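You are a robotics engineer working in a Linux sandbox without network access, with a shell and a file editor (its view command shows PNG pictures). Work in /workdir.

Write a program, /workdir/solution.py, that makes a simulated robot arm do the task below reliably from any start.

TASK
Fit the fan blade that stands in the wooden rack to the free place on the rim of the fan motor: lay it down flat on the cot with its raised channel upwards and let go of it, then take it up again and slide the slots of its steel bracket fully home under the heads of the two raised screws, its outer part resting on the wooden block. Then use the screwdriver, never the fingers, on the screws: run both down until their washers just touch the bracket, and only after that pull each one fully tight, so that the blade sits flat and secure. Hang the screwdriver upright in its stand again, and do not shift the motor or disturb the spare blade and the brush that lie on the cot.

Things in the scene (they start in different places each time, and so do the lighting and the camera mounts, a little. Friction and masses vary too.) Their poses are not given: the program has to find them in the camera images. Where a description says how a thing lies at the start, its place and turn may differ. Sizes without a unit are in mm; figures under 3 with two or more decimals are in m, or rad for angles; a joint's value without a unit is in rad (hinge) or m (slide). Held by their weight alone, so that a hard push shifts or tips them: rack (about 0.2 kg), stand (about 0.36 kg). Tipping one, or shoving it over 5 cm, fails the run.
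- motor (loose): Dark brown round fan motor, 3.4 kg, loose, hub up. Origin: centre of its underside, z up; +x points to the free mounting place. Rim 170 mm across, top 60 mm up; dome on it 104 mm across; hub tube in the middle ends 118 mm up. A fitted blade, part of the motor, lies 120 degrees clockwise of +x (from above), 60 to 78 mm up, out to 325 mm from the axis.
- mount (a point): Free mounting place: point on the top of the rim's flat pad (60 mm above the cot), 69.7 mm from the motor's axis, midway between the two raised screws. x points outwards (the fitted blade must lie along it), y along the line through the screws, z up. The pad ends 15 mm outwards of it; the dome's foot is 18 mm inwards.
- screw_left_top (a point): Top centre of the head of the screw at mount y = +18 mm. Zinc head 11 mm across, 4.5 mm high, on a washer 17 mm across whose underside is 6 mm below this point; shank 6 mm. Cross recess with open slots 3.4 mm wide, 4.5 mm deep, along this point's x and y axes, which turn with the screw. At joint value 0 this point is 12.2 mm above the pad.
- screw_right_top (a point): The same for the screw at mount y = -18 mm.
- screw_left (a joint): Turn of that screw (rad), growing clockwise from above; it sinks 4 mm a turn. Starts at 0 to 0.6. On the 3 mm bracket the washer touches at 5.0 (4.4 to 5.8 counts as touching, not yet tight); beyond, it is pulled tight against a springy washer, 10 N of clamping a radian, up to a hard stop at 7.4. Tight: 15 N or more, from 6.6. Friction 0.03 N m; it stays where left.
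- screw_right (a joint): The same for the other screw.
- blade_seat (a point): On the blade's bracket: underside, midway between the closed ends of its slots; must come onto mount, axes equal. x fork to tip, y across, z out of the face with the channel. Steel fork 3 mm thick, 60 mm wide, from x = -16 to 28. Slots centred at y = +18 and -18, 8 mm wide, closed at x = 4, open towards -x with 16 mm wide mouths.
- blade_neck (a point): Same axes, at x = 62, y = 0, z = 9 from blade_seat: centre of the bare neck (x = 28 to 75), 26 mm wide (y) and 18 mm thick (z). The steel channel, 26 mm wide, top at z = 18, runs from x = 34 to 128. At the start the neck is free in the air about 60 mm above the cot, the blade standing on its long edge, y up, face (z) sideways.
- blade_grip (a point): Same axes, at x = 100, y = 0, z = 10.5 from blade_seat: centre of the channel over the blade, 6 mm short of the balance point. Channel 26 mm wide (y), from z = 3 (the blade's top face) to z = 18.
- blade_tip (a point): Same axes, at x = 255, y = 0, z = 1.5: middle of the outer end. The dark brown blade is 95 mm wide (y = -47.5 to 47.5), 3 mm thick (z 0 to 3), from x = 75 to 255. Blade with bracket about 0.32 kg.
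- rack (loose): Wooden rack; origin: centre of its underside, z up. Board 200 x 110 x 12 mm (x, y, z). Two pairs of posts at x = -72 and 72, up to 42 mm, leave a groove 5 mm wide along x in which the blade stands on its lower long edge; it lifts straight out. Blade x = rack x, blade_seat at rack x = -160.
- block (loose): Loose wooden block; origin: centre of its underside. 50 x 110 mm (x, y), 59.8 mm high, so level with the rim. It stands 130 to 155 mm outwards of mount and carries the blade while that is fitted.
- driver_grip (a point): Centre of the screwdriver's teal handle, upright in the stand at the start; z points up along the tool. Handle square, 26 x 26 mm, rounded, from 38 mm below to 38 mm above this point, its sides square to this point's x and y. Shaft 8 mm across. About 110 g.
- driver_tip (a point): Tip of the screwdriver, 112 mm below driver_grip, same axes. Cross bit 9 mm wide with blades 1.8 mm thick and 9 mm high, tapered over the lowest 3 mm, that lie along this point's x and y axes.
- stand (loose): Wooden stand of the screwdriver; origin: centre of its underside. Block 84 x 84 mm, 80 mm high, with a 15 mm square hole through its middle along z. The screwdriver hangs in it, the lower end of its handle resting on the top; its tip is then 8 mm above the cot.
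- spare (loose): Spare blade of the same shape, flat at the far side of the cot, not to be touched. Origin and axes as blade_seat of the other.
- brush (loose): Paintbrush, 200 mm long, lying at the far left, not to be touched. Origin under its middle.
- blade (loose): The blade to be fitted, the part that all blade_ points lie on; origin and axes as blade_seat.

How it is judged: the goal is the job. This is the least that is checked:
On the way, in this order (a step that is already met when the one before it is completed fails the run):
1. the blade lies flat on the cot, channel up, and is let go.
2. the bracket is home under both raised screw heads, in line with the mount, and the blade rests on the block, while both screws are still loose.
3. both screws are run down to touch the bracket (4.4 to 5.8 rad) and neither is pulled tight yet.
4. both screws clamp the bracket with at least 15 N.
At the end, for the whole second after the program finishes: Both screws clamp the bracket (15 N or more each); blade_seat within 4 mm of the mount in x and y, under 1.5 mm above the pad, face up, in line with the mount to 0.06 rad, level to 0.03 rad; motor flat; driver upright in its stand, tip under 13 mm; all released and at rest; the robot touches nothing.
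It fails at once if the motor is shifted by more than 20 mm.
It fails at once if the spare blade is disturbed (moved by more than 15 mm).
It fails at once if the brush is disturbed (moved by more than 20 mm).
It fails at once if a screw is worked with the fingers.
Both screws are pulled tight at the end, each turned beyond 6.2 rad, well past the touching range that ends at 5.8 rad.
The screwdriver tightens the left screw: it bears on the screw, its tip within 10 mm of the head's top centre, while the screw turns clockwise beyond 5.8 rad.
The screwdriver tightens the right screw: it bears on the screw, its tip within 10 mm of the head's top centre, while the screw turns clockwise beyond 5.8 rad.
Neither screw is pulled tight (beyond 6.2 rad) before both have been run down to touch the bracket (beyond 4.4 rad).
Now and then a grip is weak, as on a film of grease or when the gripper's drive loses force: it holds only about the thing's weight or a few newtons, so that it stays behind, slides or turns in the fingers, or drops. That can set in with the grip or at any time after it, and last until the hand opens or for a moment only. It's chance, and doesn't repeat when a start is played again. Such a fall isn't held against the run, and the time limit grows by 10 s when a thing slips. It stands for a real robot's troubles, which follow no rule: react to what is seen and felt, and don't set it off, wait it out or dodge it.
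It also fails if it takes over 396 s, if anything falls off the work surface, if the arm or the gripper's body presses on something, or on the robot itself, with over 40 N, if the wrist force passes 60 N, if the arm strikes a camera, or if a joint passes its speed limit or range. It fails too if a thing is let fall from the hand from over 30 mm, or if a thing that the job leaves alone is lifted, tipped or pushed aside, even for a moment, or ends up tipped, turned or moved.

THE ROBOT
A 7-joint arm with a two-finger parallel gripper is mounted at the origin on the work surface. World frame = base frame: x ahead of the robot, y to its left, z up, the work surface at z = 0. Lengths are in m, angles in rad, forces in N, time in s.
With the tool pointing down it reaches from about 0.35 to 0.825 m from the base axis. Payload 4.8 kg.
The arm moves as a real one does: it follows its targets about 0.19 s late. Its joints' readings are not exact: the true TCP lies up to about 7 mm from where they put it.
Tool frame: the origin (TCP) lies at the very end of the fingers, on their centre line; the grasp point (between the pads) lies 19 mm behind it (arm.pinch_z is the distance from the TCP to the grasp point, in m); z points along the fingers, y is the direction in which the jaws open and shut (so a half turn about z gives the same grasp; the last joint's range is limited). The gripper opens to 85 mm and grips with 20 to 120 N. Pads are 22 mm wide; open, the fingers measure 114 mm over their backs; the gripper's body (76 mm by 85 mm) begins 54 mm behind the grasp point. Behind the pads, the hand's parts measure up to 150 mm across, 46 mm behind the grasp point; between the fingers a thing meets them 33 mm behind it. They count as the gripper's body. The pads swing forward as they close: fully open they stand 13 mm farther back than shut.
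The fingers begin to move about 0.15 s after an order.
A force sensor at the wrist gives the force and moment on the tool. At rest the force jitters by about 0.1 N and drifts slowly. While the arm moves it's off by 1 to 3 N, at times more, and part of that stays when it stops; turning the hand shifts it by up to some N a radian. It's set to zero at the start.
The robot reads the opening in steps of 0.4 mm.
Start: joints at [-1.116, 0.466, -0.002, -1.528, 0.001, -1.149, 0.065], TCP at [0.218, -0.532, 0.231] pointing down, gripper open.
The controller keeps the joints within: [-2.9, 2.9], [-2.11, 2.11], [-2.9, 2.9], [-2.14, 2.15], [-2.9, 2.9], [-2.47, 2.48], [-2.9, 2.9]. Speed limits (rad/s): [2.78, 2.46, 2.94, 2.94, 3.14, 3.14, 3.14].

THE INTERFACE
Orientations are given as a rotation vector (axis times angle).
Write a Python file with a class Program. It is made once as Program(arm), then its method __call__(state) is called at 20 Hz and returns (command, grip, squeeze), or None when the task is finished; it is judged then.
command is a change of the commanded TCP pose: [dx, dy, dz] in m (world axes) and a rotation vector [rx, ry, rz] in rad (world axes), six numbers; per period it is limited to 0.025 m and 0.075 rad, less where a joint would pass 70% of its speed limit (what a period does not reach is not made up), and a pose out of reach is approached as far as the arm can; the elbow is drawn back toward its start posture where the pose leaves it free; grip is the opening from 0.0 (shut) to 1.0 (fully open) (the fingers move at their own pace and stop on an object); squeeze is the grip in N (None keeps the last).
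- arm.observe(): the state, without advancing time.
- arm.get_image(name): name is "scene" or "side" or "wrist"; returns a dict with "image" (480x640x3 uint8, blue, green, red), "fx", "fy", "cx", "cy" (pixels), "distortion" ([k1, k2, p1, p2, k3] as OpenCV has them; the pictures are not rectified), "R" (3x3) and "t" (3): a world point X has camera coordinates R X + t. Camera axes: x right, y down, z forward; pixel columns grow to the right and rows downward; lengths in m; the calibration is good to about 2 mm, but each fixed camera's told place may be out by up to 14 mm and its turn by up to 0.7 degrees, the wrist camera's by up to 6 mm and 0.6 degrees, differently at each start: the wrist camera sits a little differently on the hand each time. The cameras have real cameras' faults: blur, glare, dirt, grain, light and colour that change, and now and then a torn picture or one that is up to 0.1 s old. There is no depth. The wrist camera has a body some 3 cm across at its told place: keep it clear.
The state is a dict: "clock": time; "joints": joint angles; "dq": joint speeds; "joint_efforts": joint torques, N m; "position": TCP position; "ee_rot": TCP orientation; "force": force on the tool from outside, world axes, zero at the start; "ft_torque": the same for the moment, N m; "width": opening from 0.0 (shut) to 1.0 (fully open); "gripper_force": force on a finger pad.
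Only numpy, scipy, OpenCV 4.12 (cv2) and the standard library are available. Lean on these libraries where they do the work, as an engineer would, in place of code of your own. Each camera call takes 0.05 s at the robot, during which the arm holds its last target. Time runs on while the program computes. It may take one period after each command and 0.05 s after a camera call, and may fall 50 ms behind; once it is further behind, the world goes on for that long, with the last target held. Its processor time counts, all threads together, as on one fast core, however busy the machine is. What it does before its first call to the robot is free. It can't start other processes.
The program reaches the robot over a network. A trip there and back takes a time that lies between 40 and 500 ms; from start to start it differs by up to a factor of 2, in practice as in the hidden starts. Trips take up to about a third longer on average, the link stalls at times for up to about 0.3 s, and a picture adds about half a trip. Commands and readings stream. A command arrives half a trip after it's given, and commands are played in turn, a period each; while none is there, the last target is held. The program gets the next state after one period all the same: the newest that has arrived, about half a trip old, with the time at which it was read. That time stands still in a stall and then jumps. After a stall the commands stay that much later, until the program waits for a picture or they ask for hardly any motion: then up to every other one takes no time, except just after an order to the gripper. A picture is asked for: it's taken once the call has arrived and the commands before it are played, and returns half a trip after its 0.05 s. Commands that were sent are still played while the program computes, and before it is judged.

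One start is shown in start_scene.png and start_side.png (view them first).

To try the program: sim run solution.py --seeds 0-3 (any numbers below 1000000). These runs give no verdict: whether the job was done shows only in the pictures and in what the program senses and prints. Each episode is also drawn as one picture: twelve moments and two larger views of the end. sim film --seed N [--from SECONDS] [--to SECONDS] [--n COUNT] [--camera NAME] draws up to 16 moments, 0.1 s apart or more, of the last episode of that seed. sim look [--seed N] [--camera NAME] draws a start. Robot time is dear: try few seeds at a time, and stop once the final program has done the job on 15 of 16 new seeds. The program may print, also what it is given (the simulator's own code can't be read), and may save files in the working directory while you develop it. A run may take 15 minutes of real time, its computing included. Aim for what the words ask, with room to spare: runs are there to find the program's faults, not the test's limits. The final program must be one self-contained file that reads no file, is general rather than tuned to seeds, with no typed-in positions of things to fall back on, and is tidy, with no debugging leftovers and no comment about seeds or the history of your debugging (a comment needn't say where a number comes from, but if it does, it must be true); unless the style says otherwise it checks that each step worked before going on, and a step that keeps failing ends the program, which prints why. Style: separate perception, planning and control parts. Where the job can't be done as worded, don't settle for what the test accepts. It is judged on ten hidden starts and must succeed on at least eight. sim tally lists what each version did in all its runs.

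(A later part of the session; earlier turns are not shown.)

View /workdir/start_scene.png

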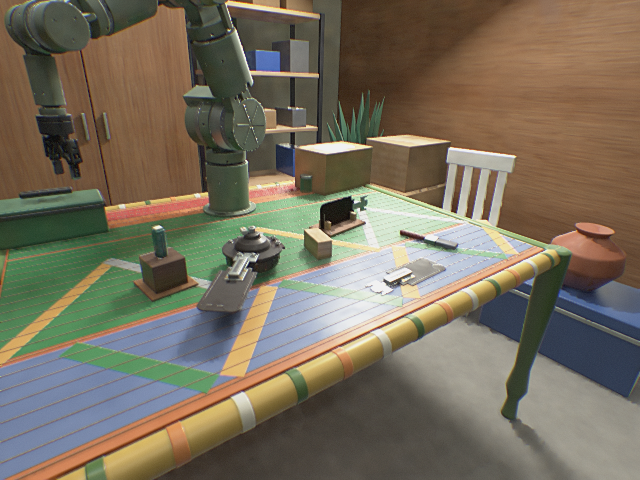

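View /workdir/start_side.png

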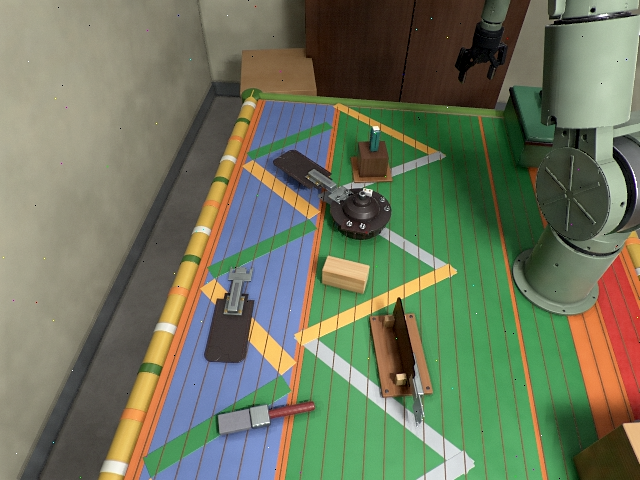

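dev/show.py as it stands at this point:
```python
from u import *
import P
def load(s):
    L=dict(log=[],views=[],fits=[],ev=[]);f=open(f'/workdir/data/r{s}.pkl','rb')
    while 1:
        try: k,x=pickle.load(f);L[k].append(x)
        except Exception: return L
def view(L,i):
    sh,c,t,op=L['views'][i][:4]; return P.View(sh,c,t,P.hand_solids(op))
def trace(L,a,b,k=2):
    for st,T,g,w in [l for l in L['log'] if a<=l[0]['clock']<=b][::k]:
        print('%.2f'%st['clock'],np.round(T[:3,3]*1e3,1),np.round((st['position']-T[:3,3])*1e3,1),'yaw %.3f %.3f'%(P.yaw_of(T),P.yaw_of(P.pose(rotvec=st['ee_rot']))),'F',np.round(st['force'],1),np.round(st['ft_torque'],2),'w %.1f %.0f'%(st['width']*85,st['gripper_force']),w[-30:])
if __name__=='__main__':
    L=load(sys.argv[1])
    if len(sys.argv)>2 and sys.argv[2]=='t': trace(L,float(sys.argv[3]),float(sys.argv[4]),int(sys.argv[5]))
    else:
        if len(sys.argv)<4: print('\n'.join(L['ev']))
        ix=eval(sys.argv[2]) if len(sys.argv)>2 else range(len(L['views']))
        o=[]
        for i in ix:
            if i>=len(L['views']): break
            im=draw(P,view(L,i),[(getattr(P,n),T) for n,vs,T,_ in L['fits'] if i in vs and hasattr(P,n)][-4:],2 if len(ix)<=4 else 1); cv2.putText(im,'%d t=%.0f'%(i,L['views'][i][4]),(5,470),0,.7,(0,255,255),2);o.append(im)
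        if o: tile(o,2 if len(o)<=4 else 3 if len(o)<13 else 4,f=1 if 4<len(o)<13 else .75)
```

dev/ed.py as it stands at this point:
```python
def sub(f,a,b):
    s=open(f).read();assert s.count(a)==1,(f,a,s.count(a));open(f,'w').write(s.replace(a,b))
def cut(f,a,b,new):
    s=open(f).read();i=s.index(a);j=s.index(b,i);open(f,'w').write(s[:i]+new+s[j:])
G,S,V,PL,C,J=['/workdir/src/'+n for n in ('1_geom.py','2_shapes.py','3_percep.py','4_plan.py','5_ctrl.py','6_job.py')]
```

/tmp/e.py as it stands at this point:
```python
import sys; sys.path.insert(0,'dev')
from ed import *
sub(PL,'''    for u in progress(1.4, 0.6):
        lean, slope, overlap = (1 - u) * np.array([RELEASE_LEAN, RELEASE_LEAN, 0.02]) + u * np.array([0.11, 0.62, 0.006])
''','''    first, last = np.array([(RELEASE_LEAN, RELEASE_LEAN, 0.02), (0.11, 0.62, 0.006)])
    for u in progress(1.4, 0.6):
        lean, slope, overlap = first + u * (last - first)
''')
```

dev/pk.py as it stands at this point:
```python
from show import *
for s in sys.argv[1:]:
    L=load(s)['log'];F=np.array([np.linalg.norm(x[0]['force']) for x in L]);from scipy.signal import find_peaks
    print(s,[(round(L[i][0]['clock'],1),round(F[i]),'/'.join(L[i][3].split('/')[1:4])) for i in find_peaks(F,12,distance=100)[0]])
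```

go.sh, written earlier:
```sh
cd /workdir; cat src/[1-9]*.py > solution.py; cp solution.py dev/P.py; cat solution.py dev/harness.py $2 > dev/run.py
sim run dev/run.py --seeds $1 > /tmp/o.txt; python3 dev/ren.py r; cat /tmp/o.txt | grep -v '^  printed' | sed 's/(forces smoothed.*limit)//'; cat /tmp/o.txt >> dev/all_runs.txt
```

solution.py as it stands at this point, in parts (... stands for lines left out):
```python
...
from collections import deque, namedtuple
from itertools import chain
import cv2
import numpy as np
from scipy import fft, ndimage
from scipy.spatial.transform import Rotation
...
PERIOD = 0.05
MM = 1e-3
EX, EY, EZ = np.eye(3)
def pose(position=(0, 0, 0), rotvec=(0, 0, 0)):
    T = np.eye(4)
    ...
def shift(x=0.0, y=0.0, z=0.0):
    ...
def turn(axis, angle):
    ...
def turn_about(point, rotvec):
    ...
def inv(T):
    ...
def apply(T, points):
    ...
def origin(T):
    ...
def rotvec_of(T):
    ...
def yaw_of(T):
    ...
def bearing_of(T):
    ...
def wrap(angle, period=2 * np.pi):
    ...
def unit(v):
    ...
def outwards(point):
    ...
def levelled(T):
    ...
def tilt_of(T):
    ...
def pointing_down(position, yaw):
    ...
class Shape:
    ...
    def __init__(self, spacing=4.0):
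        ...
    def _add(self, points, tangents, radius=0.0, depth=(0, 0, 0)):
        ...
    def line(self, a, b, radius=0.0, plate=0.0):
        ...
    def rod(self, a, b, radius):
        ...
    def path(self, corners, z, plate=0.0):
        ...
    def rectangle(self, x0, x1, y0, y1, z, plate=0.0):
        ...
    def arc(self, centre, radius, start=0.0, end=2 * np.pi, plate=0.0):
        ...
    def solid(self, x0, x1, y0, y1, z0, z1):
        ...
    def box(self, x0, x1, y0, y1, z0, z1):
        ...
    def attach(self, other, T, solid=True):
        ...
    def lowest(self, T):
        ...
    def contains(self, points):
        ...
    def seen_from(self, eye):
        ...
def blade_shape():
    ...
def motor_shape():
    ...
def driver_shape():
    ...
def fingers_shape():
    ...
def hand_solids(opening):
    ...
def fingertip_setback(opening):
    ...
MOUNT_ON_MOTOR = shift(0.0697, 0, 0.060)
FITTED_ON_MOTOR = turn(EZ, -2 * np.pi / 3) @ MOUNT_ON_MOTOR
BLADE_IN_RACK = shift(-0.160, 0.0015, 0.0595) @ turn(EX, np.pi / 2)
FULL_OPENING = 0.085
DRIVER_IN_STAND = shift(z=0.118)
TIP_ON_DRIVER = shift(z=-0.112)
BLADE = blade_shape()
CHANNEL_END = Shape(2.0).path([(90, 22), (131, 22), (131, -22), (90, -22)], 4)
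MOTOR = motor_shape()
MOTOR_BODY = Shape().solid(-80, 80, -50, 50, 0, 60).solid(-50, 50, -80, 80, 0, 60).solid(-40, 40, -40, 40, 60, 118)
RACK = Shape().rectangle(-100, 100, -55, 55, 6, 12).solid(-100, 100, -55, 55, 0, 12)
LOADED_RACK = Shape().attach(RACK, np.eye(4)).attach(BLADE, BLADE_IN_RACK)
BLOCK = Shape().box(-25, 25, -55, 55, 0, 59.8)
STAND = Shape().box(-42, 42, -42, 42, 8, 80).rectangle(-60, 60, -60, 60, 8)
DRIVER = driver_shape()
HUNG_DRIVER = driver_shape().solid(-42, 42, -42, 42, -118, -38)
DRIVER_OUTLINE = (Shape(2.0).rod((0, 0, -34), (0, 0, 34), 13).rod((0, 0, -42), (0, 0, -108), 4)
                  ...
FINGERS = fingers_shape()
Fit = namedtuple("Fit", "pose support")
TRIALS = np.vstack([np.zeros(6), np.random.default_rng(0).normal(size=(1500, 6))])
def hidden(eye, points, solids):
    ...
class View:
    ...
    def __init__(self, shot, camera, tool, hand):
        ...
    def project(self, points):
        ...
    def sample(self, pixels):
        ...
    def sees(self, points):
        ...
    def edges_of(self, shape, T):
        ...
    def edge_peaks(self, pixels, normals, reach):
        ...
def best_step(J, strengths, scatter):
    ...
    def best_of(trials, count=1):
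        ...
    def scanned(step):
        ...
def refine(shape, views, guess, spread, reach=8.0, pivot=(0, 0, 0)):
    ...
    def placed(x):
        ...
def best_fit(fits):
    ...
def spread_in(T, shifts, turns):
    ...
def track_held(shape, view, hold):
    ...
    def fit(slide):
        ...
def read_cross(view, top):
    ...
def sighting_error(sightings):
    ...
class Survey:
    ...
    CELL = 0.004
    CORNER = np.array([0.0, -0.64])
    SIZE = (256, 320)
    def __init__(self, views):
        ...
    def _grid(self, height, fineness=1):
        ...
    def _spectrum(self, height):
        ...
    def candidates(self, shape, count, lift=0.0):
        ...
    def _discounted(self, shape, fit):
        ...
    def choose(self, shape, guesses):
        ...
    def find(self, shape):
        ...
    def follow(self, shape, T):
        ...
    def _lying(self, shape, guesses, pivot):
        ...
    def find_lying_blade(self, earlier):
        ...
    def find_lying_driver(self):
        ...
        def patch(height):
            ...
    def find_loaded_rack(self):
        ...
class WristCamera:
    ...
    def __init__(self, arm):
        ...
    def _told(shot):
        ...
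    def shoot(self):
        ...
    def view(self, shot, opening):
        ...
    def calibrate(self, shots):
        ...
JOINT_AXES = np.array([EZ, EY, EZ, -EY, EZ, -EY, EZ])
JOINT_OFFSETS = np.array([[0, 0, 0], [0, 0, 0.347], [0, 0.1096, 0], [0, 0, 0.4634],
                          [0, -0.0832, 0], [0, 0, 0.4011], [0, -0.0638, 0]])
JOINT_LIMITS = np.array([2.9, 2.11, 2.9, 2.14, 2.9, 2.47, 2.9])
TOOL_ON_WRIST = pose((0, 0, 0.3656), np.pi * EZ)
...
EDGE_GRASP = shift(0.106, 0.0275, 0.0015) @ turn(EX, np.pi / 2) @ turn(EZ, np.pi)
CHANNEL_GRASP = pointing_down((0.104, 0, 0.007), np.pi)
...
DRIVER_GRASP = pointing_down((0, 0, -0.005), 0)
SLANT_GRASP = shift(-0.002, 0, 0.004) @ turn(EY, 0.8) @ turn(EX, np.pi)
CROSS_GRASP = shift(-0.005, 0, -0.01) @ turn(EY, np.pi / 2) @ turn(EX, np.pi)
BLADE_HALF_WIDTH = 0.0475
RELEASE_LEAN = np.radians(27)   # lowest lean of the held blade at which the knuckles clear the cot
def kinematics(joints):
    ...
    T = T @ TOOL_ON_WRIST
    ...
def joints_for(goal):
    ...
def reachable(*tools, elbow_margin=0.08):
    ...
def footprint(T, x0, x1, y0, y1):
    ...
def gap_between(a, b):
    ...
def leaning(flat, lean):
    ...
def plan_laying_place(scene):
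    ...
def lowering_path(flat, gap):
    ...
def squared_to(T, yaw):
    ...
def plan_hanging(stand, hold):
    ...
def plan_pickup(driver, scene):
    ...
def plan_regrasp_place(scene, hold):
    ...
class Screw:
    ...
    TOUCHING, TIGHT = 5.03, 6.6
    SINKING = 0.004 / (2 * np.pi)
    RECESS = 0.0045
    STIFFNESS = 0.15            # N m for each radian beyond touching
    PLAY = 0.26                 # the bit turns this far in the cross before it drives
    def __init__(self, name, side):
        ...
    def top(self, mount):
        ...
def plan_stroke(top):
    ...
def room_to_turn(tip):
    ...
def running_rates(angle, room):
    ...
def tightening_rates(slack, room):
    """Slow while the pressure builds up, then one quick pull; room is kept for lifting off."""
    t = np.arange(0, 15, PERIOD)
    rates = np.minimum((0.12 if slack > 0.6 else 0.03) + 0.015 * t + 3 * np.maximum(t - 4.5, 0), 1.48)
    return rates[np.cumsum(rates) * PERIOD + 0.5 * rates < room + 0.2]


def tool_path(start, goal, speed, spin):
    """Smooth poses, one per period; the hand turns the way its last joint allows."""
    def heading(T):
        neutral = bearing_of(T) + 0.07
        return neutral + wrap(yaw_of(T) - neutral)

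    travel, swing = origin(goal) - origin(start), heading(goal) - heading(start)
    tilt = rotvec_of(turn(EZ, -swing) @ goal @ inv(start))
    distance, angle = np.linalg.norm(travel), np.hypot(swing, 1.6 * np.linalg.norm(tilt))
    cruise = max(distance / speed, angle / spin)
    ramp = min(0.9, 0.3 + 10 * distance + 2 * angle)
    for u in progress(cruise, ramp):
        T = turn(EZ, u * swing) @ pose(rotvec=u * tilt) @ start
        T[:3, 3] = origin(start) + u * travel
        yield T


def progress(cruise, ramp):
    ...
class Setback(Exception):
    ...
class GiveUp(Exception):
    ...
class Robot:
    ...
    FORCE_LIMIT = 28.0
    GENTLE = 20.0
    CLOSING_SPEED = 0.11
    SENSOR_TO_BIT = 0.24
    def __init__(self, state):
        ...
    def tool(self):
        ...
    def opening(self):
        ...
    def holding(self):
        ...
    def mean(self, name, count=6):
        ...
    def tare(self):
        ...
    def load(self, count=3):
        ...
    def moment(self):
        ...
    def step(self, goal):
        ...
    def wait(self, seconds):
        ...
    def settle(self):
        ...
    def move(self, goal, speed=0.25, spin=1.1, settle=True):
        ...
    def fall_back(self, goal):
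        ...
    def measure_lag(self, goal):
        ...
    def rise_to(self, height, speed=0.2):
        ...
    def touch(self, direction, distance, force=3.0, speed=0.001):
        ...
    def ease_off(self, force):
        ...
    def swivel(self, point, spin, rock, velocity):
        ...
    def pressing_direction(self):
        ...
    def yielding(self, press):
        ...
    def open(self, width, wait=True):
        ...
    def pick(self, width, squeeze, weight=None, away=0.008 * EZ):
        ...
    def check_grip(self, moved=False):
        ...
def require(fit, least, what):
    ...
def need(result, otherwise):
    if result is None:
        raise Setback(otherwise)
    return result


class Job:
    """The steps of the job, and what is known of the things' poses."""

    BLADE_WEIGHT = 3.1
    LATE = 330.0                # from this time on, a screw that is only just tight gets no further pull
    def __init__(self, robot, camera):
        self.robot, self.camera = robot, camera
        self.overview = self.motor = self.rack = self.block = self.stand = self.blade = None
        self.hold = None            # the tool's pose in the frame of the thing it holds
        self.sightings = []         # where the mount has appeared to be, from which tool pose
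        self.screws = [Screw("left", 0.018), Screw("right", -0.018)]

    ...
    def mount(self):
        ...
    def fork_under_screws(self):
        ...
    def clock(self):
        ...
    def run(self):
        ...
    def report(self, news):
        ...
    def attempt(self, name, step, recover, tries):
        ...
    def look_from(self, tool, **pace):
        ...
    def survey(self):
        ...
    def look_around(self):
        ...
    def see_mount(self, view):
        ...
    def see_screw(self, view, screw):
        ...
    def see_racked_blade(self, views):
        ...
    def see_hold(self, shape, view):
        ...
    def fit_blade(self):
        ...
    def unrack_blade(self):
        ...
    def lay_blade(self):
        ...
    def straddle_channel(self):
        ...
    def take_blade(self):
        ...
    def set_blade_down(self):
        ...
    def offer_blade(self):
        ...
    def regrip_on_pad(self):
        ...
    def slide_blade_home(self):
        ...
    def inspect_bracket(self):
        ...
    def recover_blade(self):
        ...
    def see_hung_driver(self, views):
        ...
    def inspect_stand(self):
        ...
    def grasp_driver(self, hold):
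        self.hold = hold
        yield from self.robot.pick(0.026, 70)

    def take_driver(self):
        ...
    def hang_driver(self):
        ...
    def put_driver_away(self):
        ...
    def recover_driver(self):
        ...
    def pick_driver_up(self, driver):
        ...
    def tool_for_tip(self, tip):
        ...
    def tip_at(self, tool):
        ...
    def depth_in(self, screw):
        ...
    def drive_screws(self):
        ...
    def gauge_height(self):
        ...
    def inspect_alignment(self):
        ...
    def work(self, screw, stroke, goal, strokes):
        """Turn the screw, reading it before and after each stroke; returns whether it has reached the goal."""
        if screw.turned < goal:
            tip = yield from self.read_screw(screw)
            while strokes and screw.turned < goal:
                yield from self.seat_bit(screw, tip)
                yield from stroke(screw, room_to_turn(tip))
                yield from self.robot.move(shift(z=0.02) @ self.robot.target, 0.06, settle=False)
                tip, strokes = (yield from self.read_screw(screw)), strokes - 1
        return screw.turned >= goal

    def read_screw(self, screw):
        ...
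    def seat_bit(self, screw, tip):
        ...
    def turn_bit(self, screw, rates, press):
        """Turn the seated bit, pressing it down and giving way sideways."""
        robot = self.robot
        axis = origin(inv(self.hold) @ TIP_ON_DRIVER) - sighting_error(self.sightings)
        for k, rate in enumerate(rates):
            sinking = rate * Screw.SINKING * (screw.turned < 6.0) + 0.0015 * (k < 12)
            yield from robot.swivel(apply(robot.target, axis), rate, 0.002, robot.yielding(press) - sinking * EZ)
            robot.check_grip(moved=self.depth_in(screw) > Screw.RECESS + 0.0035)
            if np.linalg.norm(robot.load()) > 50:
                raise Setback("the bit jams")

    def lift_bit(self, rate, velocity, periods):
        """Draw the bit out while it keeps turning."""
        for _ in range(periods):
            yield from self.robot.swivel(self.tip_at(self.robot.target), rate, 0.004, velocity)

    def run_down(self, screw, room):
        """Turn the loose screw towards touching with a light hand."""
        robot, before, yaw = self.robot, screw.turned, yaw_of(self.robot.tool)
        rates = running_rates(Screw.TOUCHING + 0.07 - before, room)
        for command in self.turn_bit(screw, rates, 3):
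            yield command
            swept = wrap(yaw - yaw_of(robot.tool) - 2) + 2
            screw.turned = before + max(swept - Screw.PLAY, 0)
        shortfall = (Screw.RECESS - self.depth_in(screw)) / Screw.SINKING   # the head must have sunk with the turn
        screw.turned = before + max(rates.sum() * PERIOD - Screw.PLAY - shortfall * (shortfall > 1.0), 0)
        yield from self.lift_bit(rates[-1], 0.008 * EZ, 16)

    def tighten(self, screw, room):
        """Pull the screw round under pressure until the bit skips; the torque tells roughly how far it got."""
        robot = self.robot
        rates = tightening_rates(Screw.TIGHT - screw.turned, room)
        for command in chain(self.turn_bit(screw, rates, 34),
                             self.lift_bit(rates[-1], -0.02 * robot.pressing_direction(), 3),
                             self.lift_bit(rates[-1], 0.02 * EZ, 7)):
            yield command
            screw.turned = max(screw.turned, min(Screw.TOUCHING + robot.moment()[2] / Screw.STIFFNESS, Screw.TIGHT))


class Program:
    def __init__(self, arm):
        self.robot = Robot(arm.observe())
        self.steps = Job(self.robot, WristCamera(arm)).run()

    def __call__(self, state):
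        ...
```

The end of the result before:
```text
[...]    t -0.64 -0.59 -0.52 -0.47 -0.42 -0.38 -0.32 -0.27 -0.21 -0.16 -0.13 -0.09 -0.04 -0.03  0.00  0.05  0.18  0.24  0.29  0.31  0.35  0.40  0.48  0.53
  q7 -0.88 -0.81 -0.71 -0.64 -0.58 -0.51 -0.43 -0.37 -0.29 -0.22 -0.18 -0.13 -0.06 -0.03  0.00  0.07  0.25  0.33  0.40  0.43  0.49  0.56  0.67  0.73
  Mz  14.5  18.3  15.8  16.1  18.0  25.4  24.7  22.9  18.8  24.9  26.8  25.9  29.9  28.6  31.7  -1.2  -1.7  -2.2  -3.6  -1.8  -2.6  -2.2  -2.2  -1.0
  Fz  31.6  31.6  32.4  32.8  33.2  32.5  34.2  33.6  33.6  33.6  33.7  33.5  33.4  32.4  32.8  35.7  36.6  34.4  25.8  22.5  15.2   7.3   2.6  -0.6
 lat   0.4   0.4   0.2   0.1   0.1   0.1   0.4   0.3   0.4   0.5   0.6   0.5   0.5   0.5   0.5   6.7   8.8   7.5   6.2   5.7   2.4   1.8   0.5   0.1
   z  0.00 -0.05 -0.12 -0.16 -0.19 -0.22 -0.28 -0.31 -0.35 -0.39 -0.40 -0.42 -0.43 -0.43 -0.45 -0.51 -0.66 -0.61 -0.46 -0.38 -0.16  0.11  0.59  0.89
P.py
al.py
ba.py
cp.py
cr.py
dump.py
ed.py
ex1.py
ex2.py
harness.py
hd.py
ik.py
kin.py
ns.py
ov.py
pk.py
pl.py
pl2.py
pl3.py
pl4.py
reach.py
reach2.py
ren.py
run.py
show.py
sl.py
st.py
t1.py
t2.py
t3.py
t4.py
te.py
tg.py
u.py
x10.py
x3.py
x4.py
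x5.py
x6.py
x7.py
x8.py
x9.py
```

```bash
cd /workdir/dev && cat > tg2.py <<'E'
from show import *
ims=[]
for s in sys.argv[1:]:
    L=load(s); G=L['log']
    t=np.array([l[0]['clock'] for l in G]);M=np.array([l[0]['ft_torque'][2] for l in G]);q=np.array([l[0]['joints'][6] for l in G]);F=np.array([l[0]['force'][2] for l in G]);lat=np.array([np.hypot(*l[0]['ft_torque'][:2])/.24 for l in G])
    yw=-np.unwrap([P.yaw_of(P.pose(rotvec=l[0]['ee_rot'])) for l in G])
    hi=np.where((M>.2)&np.array(['blade' not in l[3] for l in G]))[0]
    if not len(hi): continue
    for g in np.split(hi,np.where(np.diff(t[hi])>6)[0]+1):
        a,b=g[0]-70,min(g[-1]+30,len(t)); T=t[a:b]-t[a]
        im=np.full((300,640,3),255,np.uint8); sx=630/T[-1]
        for v in (0,.1,.2,.3): cv2.line(im,(0,int(260-v*600)),(640,int(260-v*600)),(200,200,200))
        for k in range(int(T[-1])+1): cv2.line(im,(int(k*sx),0),(int(k*sx),300),(230,230,230))
        for y,c in ((M[a:b],(0,0,255)),(F[a:b]/100,(255,0,0)),((yw[a:b]-yw[a])/10,(0,150,0)),(lat[a:b]/100,(0,200,200))):
            cv2.polylines(im,[np.c_[T*sx,260-y*600].astype(np.int32)],False,c)
        ev=[(float(x.split()[0]),' '.join(x.split()[2:])) for x in L['ev'] if 'SCREW' in x]
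        cv2.putText(im,'%s t%.0f %s -> %s'%(s,t[a],([e for k,e in ev if k<t[g[0]]] or [''])[-1],next((e for k,e in ev if k>t[g[-1]]),'')),(5,15),0,.55,(0,0,0),2);ims.append(im)
tile(ims,3,f=1);print(len(ims))
E
python3 tg2.py b3 c0 c1 d0 e1 e2 1 2 g7 12; cat x8.py x7.py | head -70
```

View /workdir/pics/a.png

```text
23
_t2=Job.turn_bit;_pr=[25,25,33,25,18,12]
def _t3(s,sc,rates,press,fo): yield from _t2(s,sc,rates,press if press<5 else _pr.pop(0),fo)
Job.turn_bit=_t3
def seat_bit(self, screw, tip):
    robot = self.robot
    for dx, dy in ((0, 0), (1, 0), (-1, 0), (0, 1), (0, -1)):
        aim = shift(z=0.004) @ tip @ shift(1.2 * MM * dx, 1.2 * MM * dy)
        p=origin(aim)
        yield from robot.move(pose(p,-.03*np.cross(EZ,outwards(p)))@pose(-p)@self.tool_for_tip(aim), 0.03, settle=False)
        for _ in range(140):
            error = (self.tip_at(robot.tool) - origin(aim)) * [1, 1, 0]
            trim = -0.5 * error * (np.linalg.norm(error) < 1.1 * MM)
            yield from robot.swivel(self.tip_at(robot.target),0,.005,trim - 0.0018 * EZ)
            if self.depth_in(screw) > 0.0022:
                dbg('SEATED', robot.load(),error*1e3)
                return
            if robot.load()[2] > 7:
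                dbg('MISS', self.depth_in(screw) * 1e3, robot.load(), error * 1e3)
                break
    raise Setback("no")
Job.seat_bit=seat_bit
def _run(self):
    r=self.robot
    yield from self.survey()
    yield from self.attempt("fitting the blade", self.fit_blade, self.recover_blade, 3)
    for _ in range(2):
        try: yield from self.take_driver();break
        except Setback: yield from r.open(FULL_OPENING)
    yield from self.gauge_height()
    t=np.arange(900)*PERIOD;run=.2+.04*t
    plans=[(0,run,3),(0,run,3),(1,run,3),(1,run,3),(0,.12+.02*t,30),(1,np.minimum(.15+.03*t+np.maximum(t-5,0)*1.5,1.4),25),(0,np.minimum(.05+.02*t+np.maximum(t-4.5,0)*3,1.45),25),(1,.05+.008*t,36)]
    def ts(screw,goal,room):
        _,rates,press=plans[0]
        before=screw.turned;swept=sent=peak=at=0;yaw=yaw_of(r.tool)
        for k,rate in enumerate(rates):
            sink=rate*Screw.SINKING*(1 if press<5 else .6)+.0015*(k<12)
            yield from r.swivel(self.tip_at(r.target),rate,.002,r.yielding(press)-sink*EZ)
            swept, yaw = swept + wrap(yaw - yaw_of(r.tool)), yaw_of(r.tool);sent+=rate*PERIOD;tq=r.moment()[2]
            if tq>.8*peak: at=swept
            peak=max(peak,tq)
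            if press<5:
                screw.turned=before+max(0,swept-.26)
                if before+sent-.26+.3*rate>5.05 or sent+.85*rate>room: screw.turned=before+sent-.26+.3*rate;break
            if press>5 and (peak>.15 and tq<.35*peak or sent>3.2 or r.load()[2]>45): screw.turned=before+at-np.pi/4;break
        dbg('END',peak,screw.turned,self.depth_in(screw)*1e3)
        for i,rate in enumerate(rates[k+1:k+(17 if press<5 else 11)]): yield from r.swivel(self.tip_at(r.target),rate,.004,.008*EZ if press<5 else -.02*r.pressing_direction() if i<3 else .02*EZ)
    self.turn_screw=ts
    while plans:
        sc=self.screws[plans[0][0]]
        if plans[0][2]>5 or sc.turned<4.8: yield from self.stroke(sc,0)
        plans.pop(0)
        if len(plans)%2==0:
            v=yield from self.look_from(self.tool_for_tip(pose(apply(self.mount,(0,0,.06)),(yaw_of(self.mount)-1.5)*EZ)))
            m=refine(MOTOR,[v],self.motor,[.002,.002,.001,.001,.001,.03],12,(.07,0,.06)).pose;b=refine(BLADE,[v],self.mount,[.002,.002,.001,.003,.003,.03],12).pose
            dbg('SKEW',yaw_of(inv(m)@b),origin(inv(m@MOUNT_ON_MOTOR)@b)*1e3)
Job.run=_run
```

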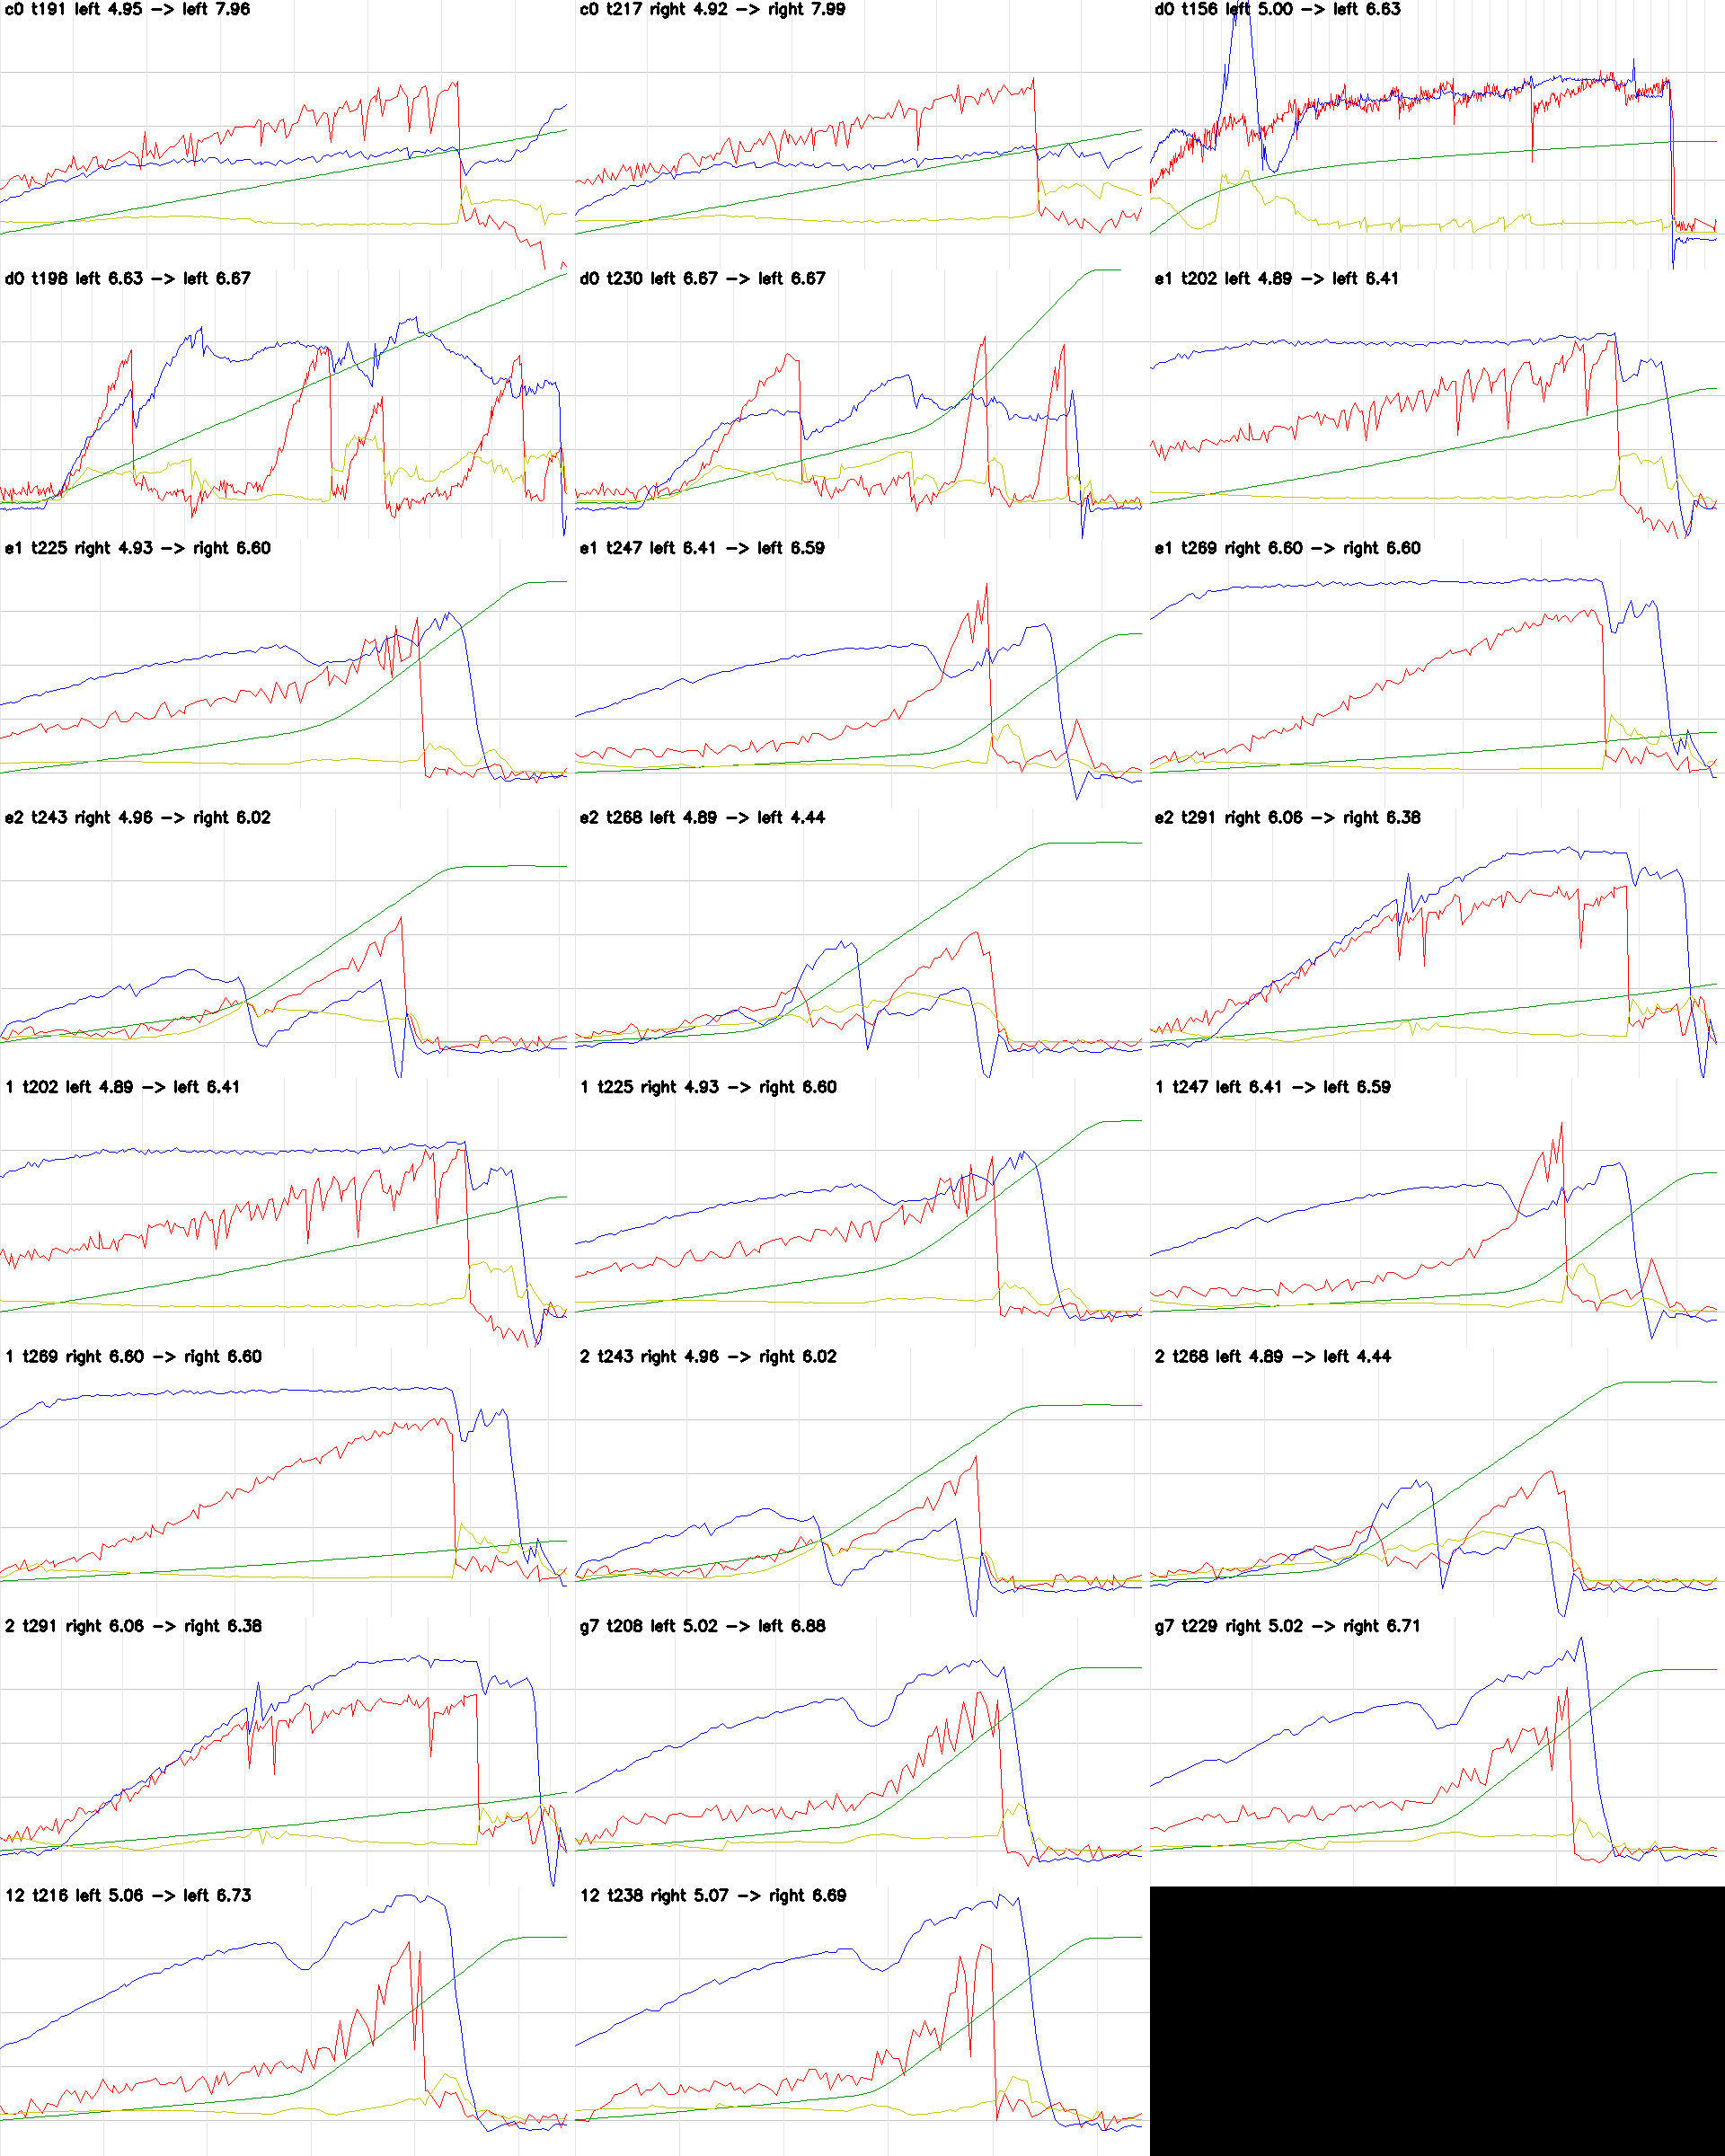

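```bash
cd /workdir && cp solution.py dev/v23.py && cat > /tmp/e.py <<'E'
import sys; sys.path.insert(0,'dev')
from ed import *
cut(PL,'''    rates = np.minimum((0.12 if''','''def tool_path''','''    rates = np.minimum((0.12 if slack > 0.6 else 0.03) + 0.01 * t + 3 * np.maximum(t - 5.5, 0), 1.48)
    return rates[np.cumsum(rates) * PERIOD + 0.5 * rates < min(room, 3.5) + 0.2]


''')
sub(J,'''    LATE = 330.0 ''','''    PEAK_PRESS = 48.0           # the highest wrist force aimed at in a tightening pull
    LATE = 330.0 ''')
sub(J,'''        self.screws = [Screw("left"''','''        self.press = 38.0           # the force that is built up before a tightening pull
        self.screws = [Screw("left"''')
sub(J,'pick(0.026, 70)\n','pick(0.026, 90)\n')
sub(J,'''                yield from self.robot.move(shift(z=0.02) @ self.robot.target, 0.06, settle=False)
''','')
sub(J,'''        for k, rate in enumerate(rates):
            sinking = rate * Screw.SINKING * (screw.turned < 6.0) + 0.0015 * (k < 12)
''','''        driving = screw.turned + np.cumsum(rates) * PERIOD < Screw.TIGHT + 0.9
        for k, rate in enumerate(rates):
            sinking = rate * Screw.SINKING * driving[k] + 0.0015 * (k < 12)
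''')
sub(J,'robot.load()) > 50','robot.load()) > 55')
sub(J,'''    def run_down(self''','''    def leave_screw(self):
        yield from self.robot.rise_to(self.robot.target[2, 3] + 0.02, 0.06)

    def run_down(self''')
sub(J,'''0.008 * EZ, 16)
''','''0.008 * EZ, 16)
        yield from self.leave_screw()
''')
cut(J,'''        """Pull the screw round under''','''class Program''','''        """Pull the screw round under pressure until the bit skips; the torque tells roughly how far it got.

        The harder the bit is pressed the further it drives, so the next pull uses what force was to spare.
        """
        robot, peak = self.robot, 0.0
        rates = tightening_rates(Screw.TIGHT - screw.turned, room)
        for command in chain(self.turn_bit(screw, rates, self.press),
                             self.lift_bit(rates[-1], -0.0006 * self.press * robot.pressing_direction(), 3),
                             self.lift_bit(rates[-1], 0.02 * EZ, 7), self.leave_screw()):
            yield command
            peak = max(peak, np.linalg.norm(robot.load(1)))
            screw.turned = max(screw.turned, min(Screw.TOUCHING + robot.moment()[2] / Screw.STIFFNESS, Screw.TIGHT))
        self.press = np.clip(self.press + self.PEAK_PRESS - peak, 30, self.PEAK_PRESS - 3)


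''')
E
python3 /tmp/e.py; bash dev/go.sh 101-103 2>&1 | tail -40; cd dev; python3 tg2.py 101 102 103; python3 pk.py 101 102 103
```

View /workdir/pics/a.png

```text
seed 101: ran (325.32 s, 5.59 s of it while the program computed)
  peaks : {'wrist_N': 48.83, 'joint_speed': 0.46}
    /workdir/data/tmp_51092157463.pkl
    200 s, blade seated to 2.3 mm and 0.005 rad, left screw at 5.06 rad, right screw at 5.05 rad
    292 s, blade seated to 2.3 mm and 0.005 rad, left screw at 6.66 rad, right screw at 6.76 rad
    323 s, done, screwdriver in its stand, left screw at 6.66 rad, right screw at 6.76 rad
    lag 0.76
seed 102: ran (329.96 s, 5.72 s of it while the program computed)
  peaks : {'wrist_N': 48.0, 'joint_speed': 0.46}
    /workdir/data/tmp_51130889573.pkl
    202 s, blade seated to 1.2 mm and 0.001 rad, left screw at 5.07 rad, right screw at 5.06 rad
    295 s, blade seated to 1.2 mm and 0.002 rad, left screw at 6.78 rad, right screw at 6.78 rad
    327 s, done, screwdriver in its stand, left screw at 6.78 rad, right screw at 6.78 rad
    lag 0.78
seed 103: ran (286.15 s, 5.95 s of it while the program computed)
  peaks : {'wrist_N': 48.17, 'joint_speed': 0.46}
    /workdir/data/tmp_51057572715.pkl
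    205 s, blade seated to 1.2 mm and 0.004 rad, left screw at 5.05 rad, right screw at 5.06 rad
    253 s, blade seated to 1.0 mm and 0.002 rad, left screw at 6.90 rad, right screw at 6.95 rad
    284 s, done, screwdriver in its stand, left screw at 6.90 rad, right screw at 6.95 rad
    lag 0.94
seed 101 drawn, picture: /workdir/pics/film_67_101.png
seed 102 drawn, picture: /workdir/pics/film_67_102.png
seed 103 drawn, picture: /workdir/pics/film_67_103.png
3 run
10
101 [(54.8, 16, 'fit_blade/take_blade/pick'), (97.0, 16, 'drive_screws/take_driver/grasp_driver'), (112.2, 13, 'drive_screws/gauge_height/move'), (212.9, 19, 'drive_screws/work/tighten'), (218.0, 50, 'drive_screws/work/tighten'), (239.8, 40, 'drive_screws/work/tighten'), (259.9, 48, 'drive_screws/work/tighten'), (279.1, 25, 'drive_screws/work/tighten'), (284.2, 48, 'drive_screws/work/tighten'), (315.6, 16, 'put_driver_away/hang_driver/open')]
102 [(54.1, 15, 'fit_blade/take_blade/pick'), (219.9, 48, 'drive_screws/work/tighten'), (242.0, 41, 'drive_screws/work/tighten'), (262.6, 46, 'drive_screws/work/tighten'), (281.6, 16, 'drive_screws/work/tighten'), (287.2, 46, 'drive_screws/work/tighten')]
103 [(56.9, 15, 'fit_blade/take_blade/pick'), (114.9, 14, 'drive_screws/gauge_height/move'), (223.0, 48, 'drive_screws/work/tighten'), (240.0, 13, 'drive_screws/work/tighten'), (244.9, 41, 'drive_screws/work/tighten'), (275.9, 14, 'put_driver_away/hang_driver/open')]
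```

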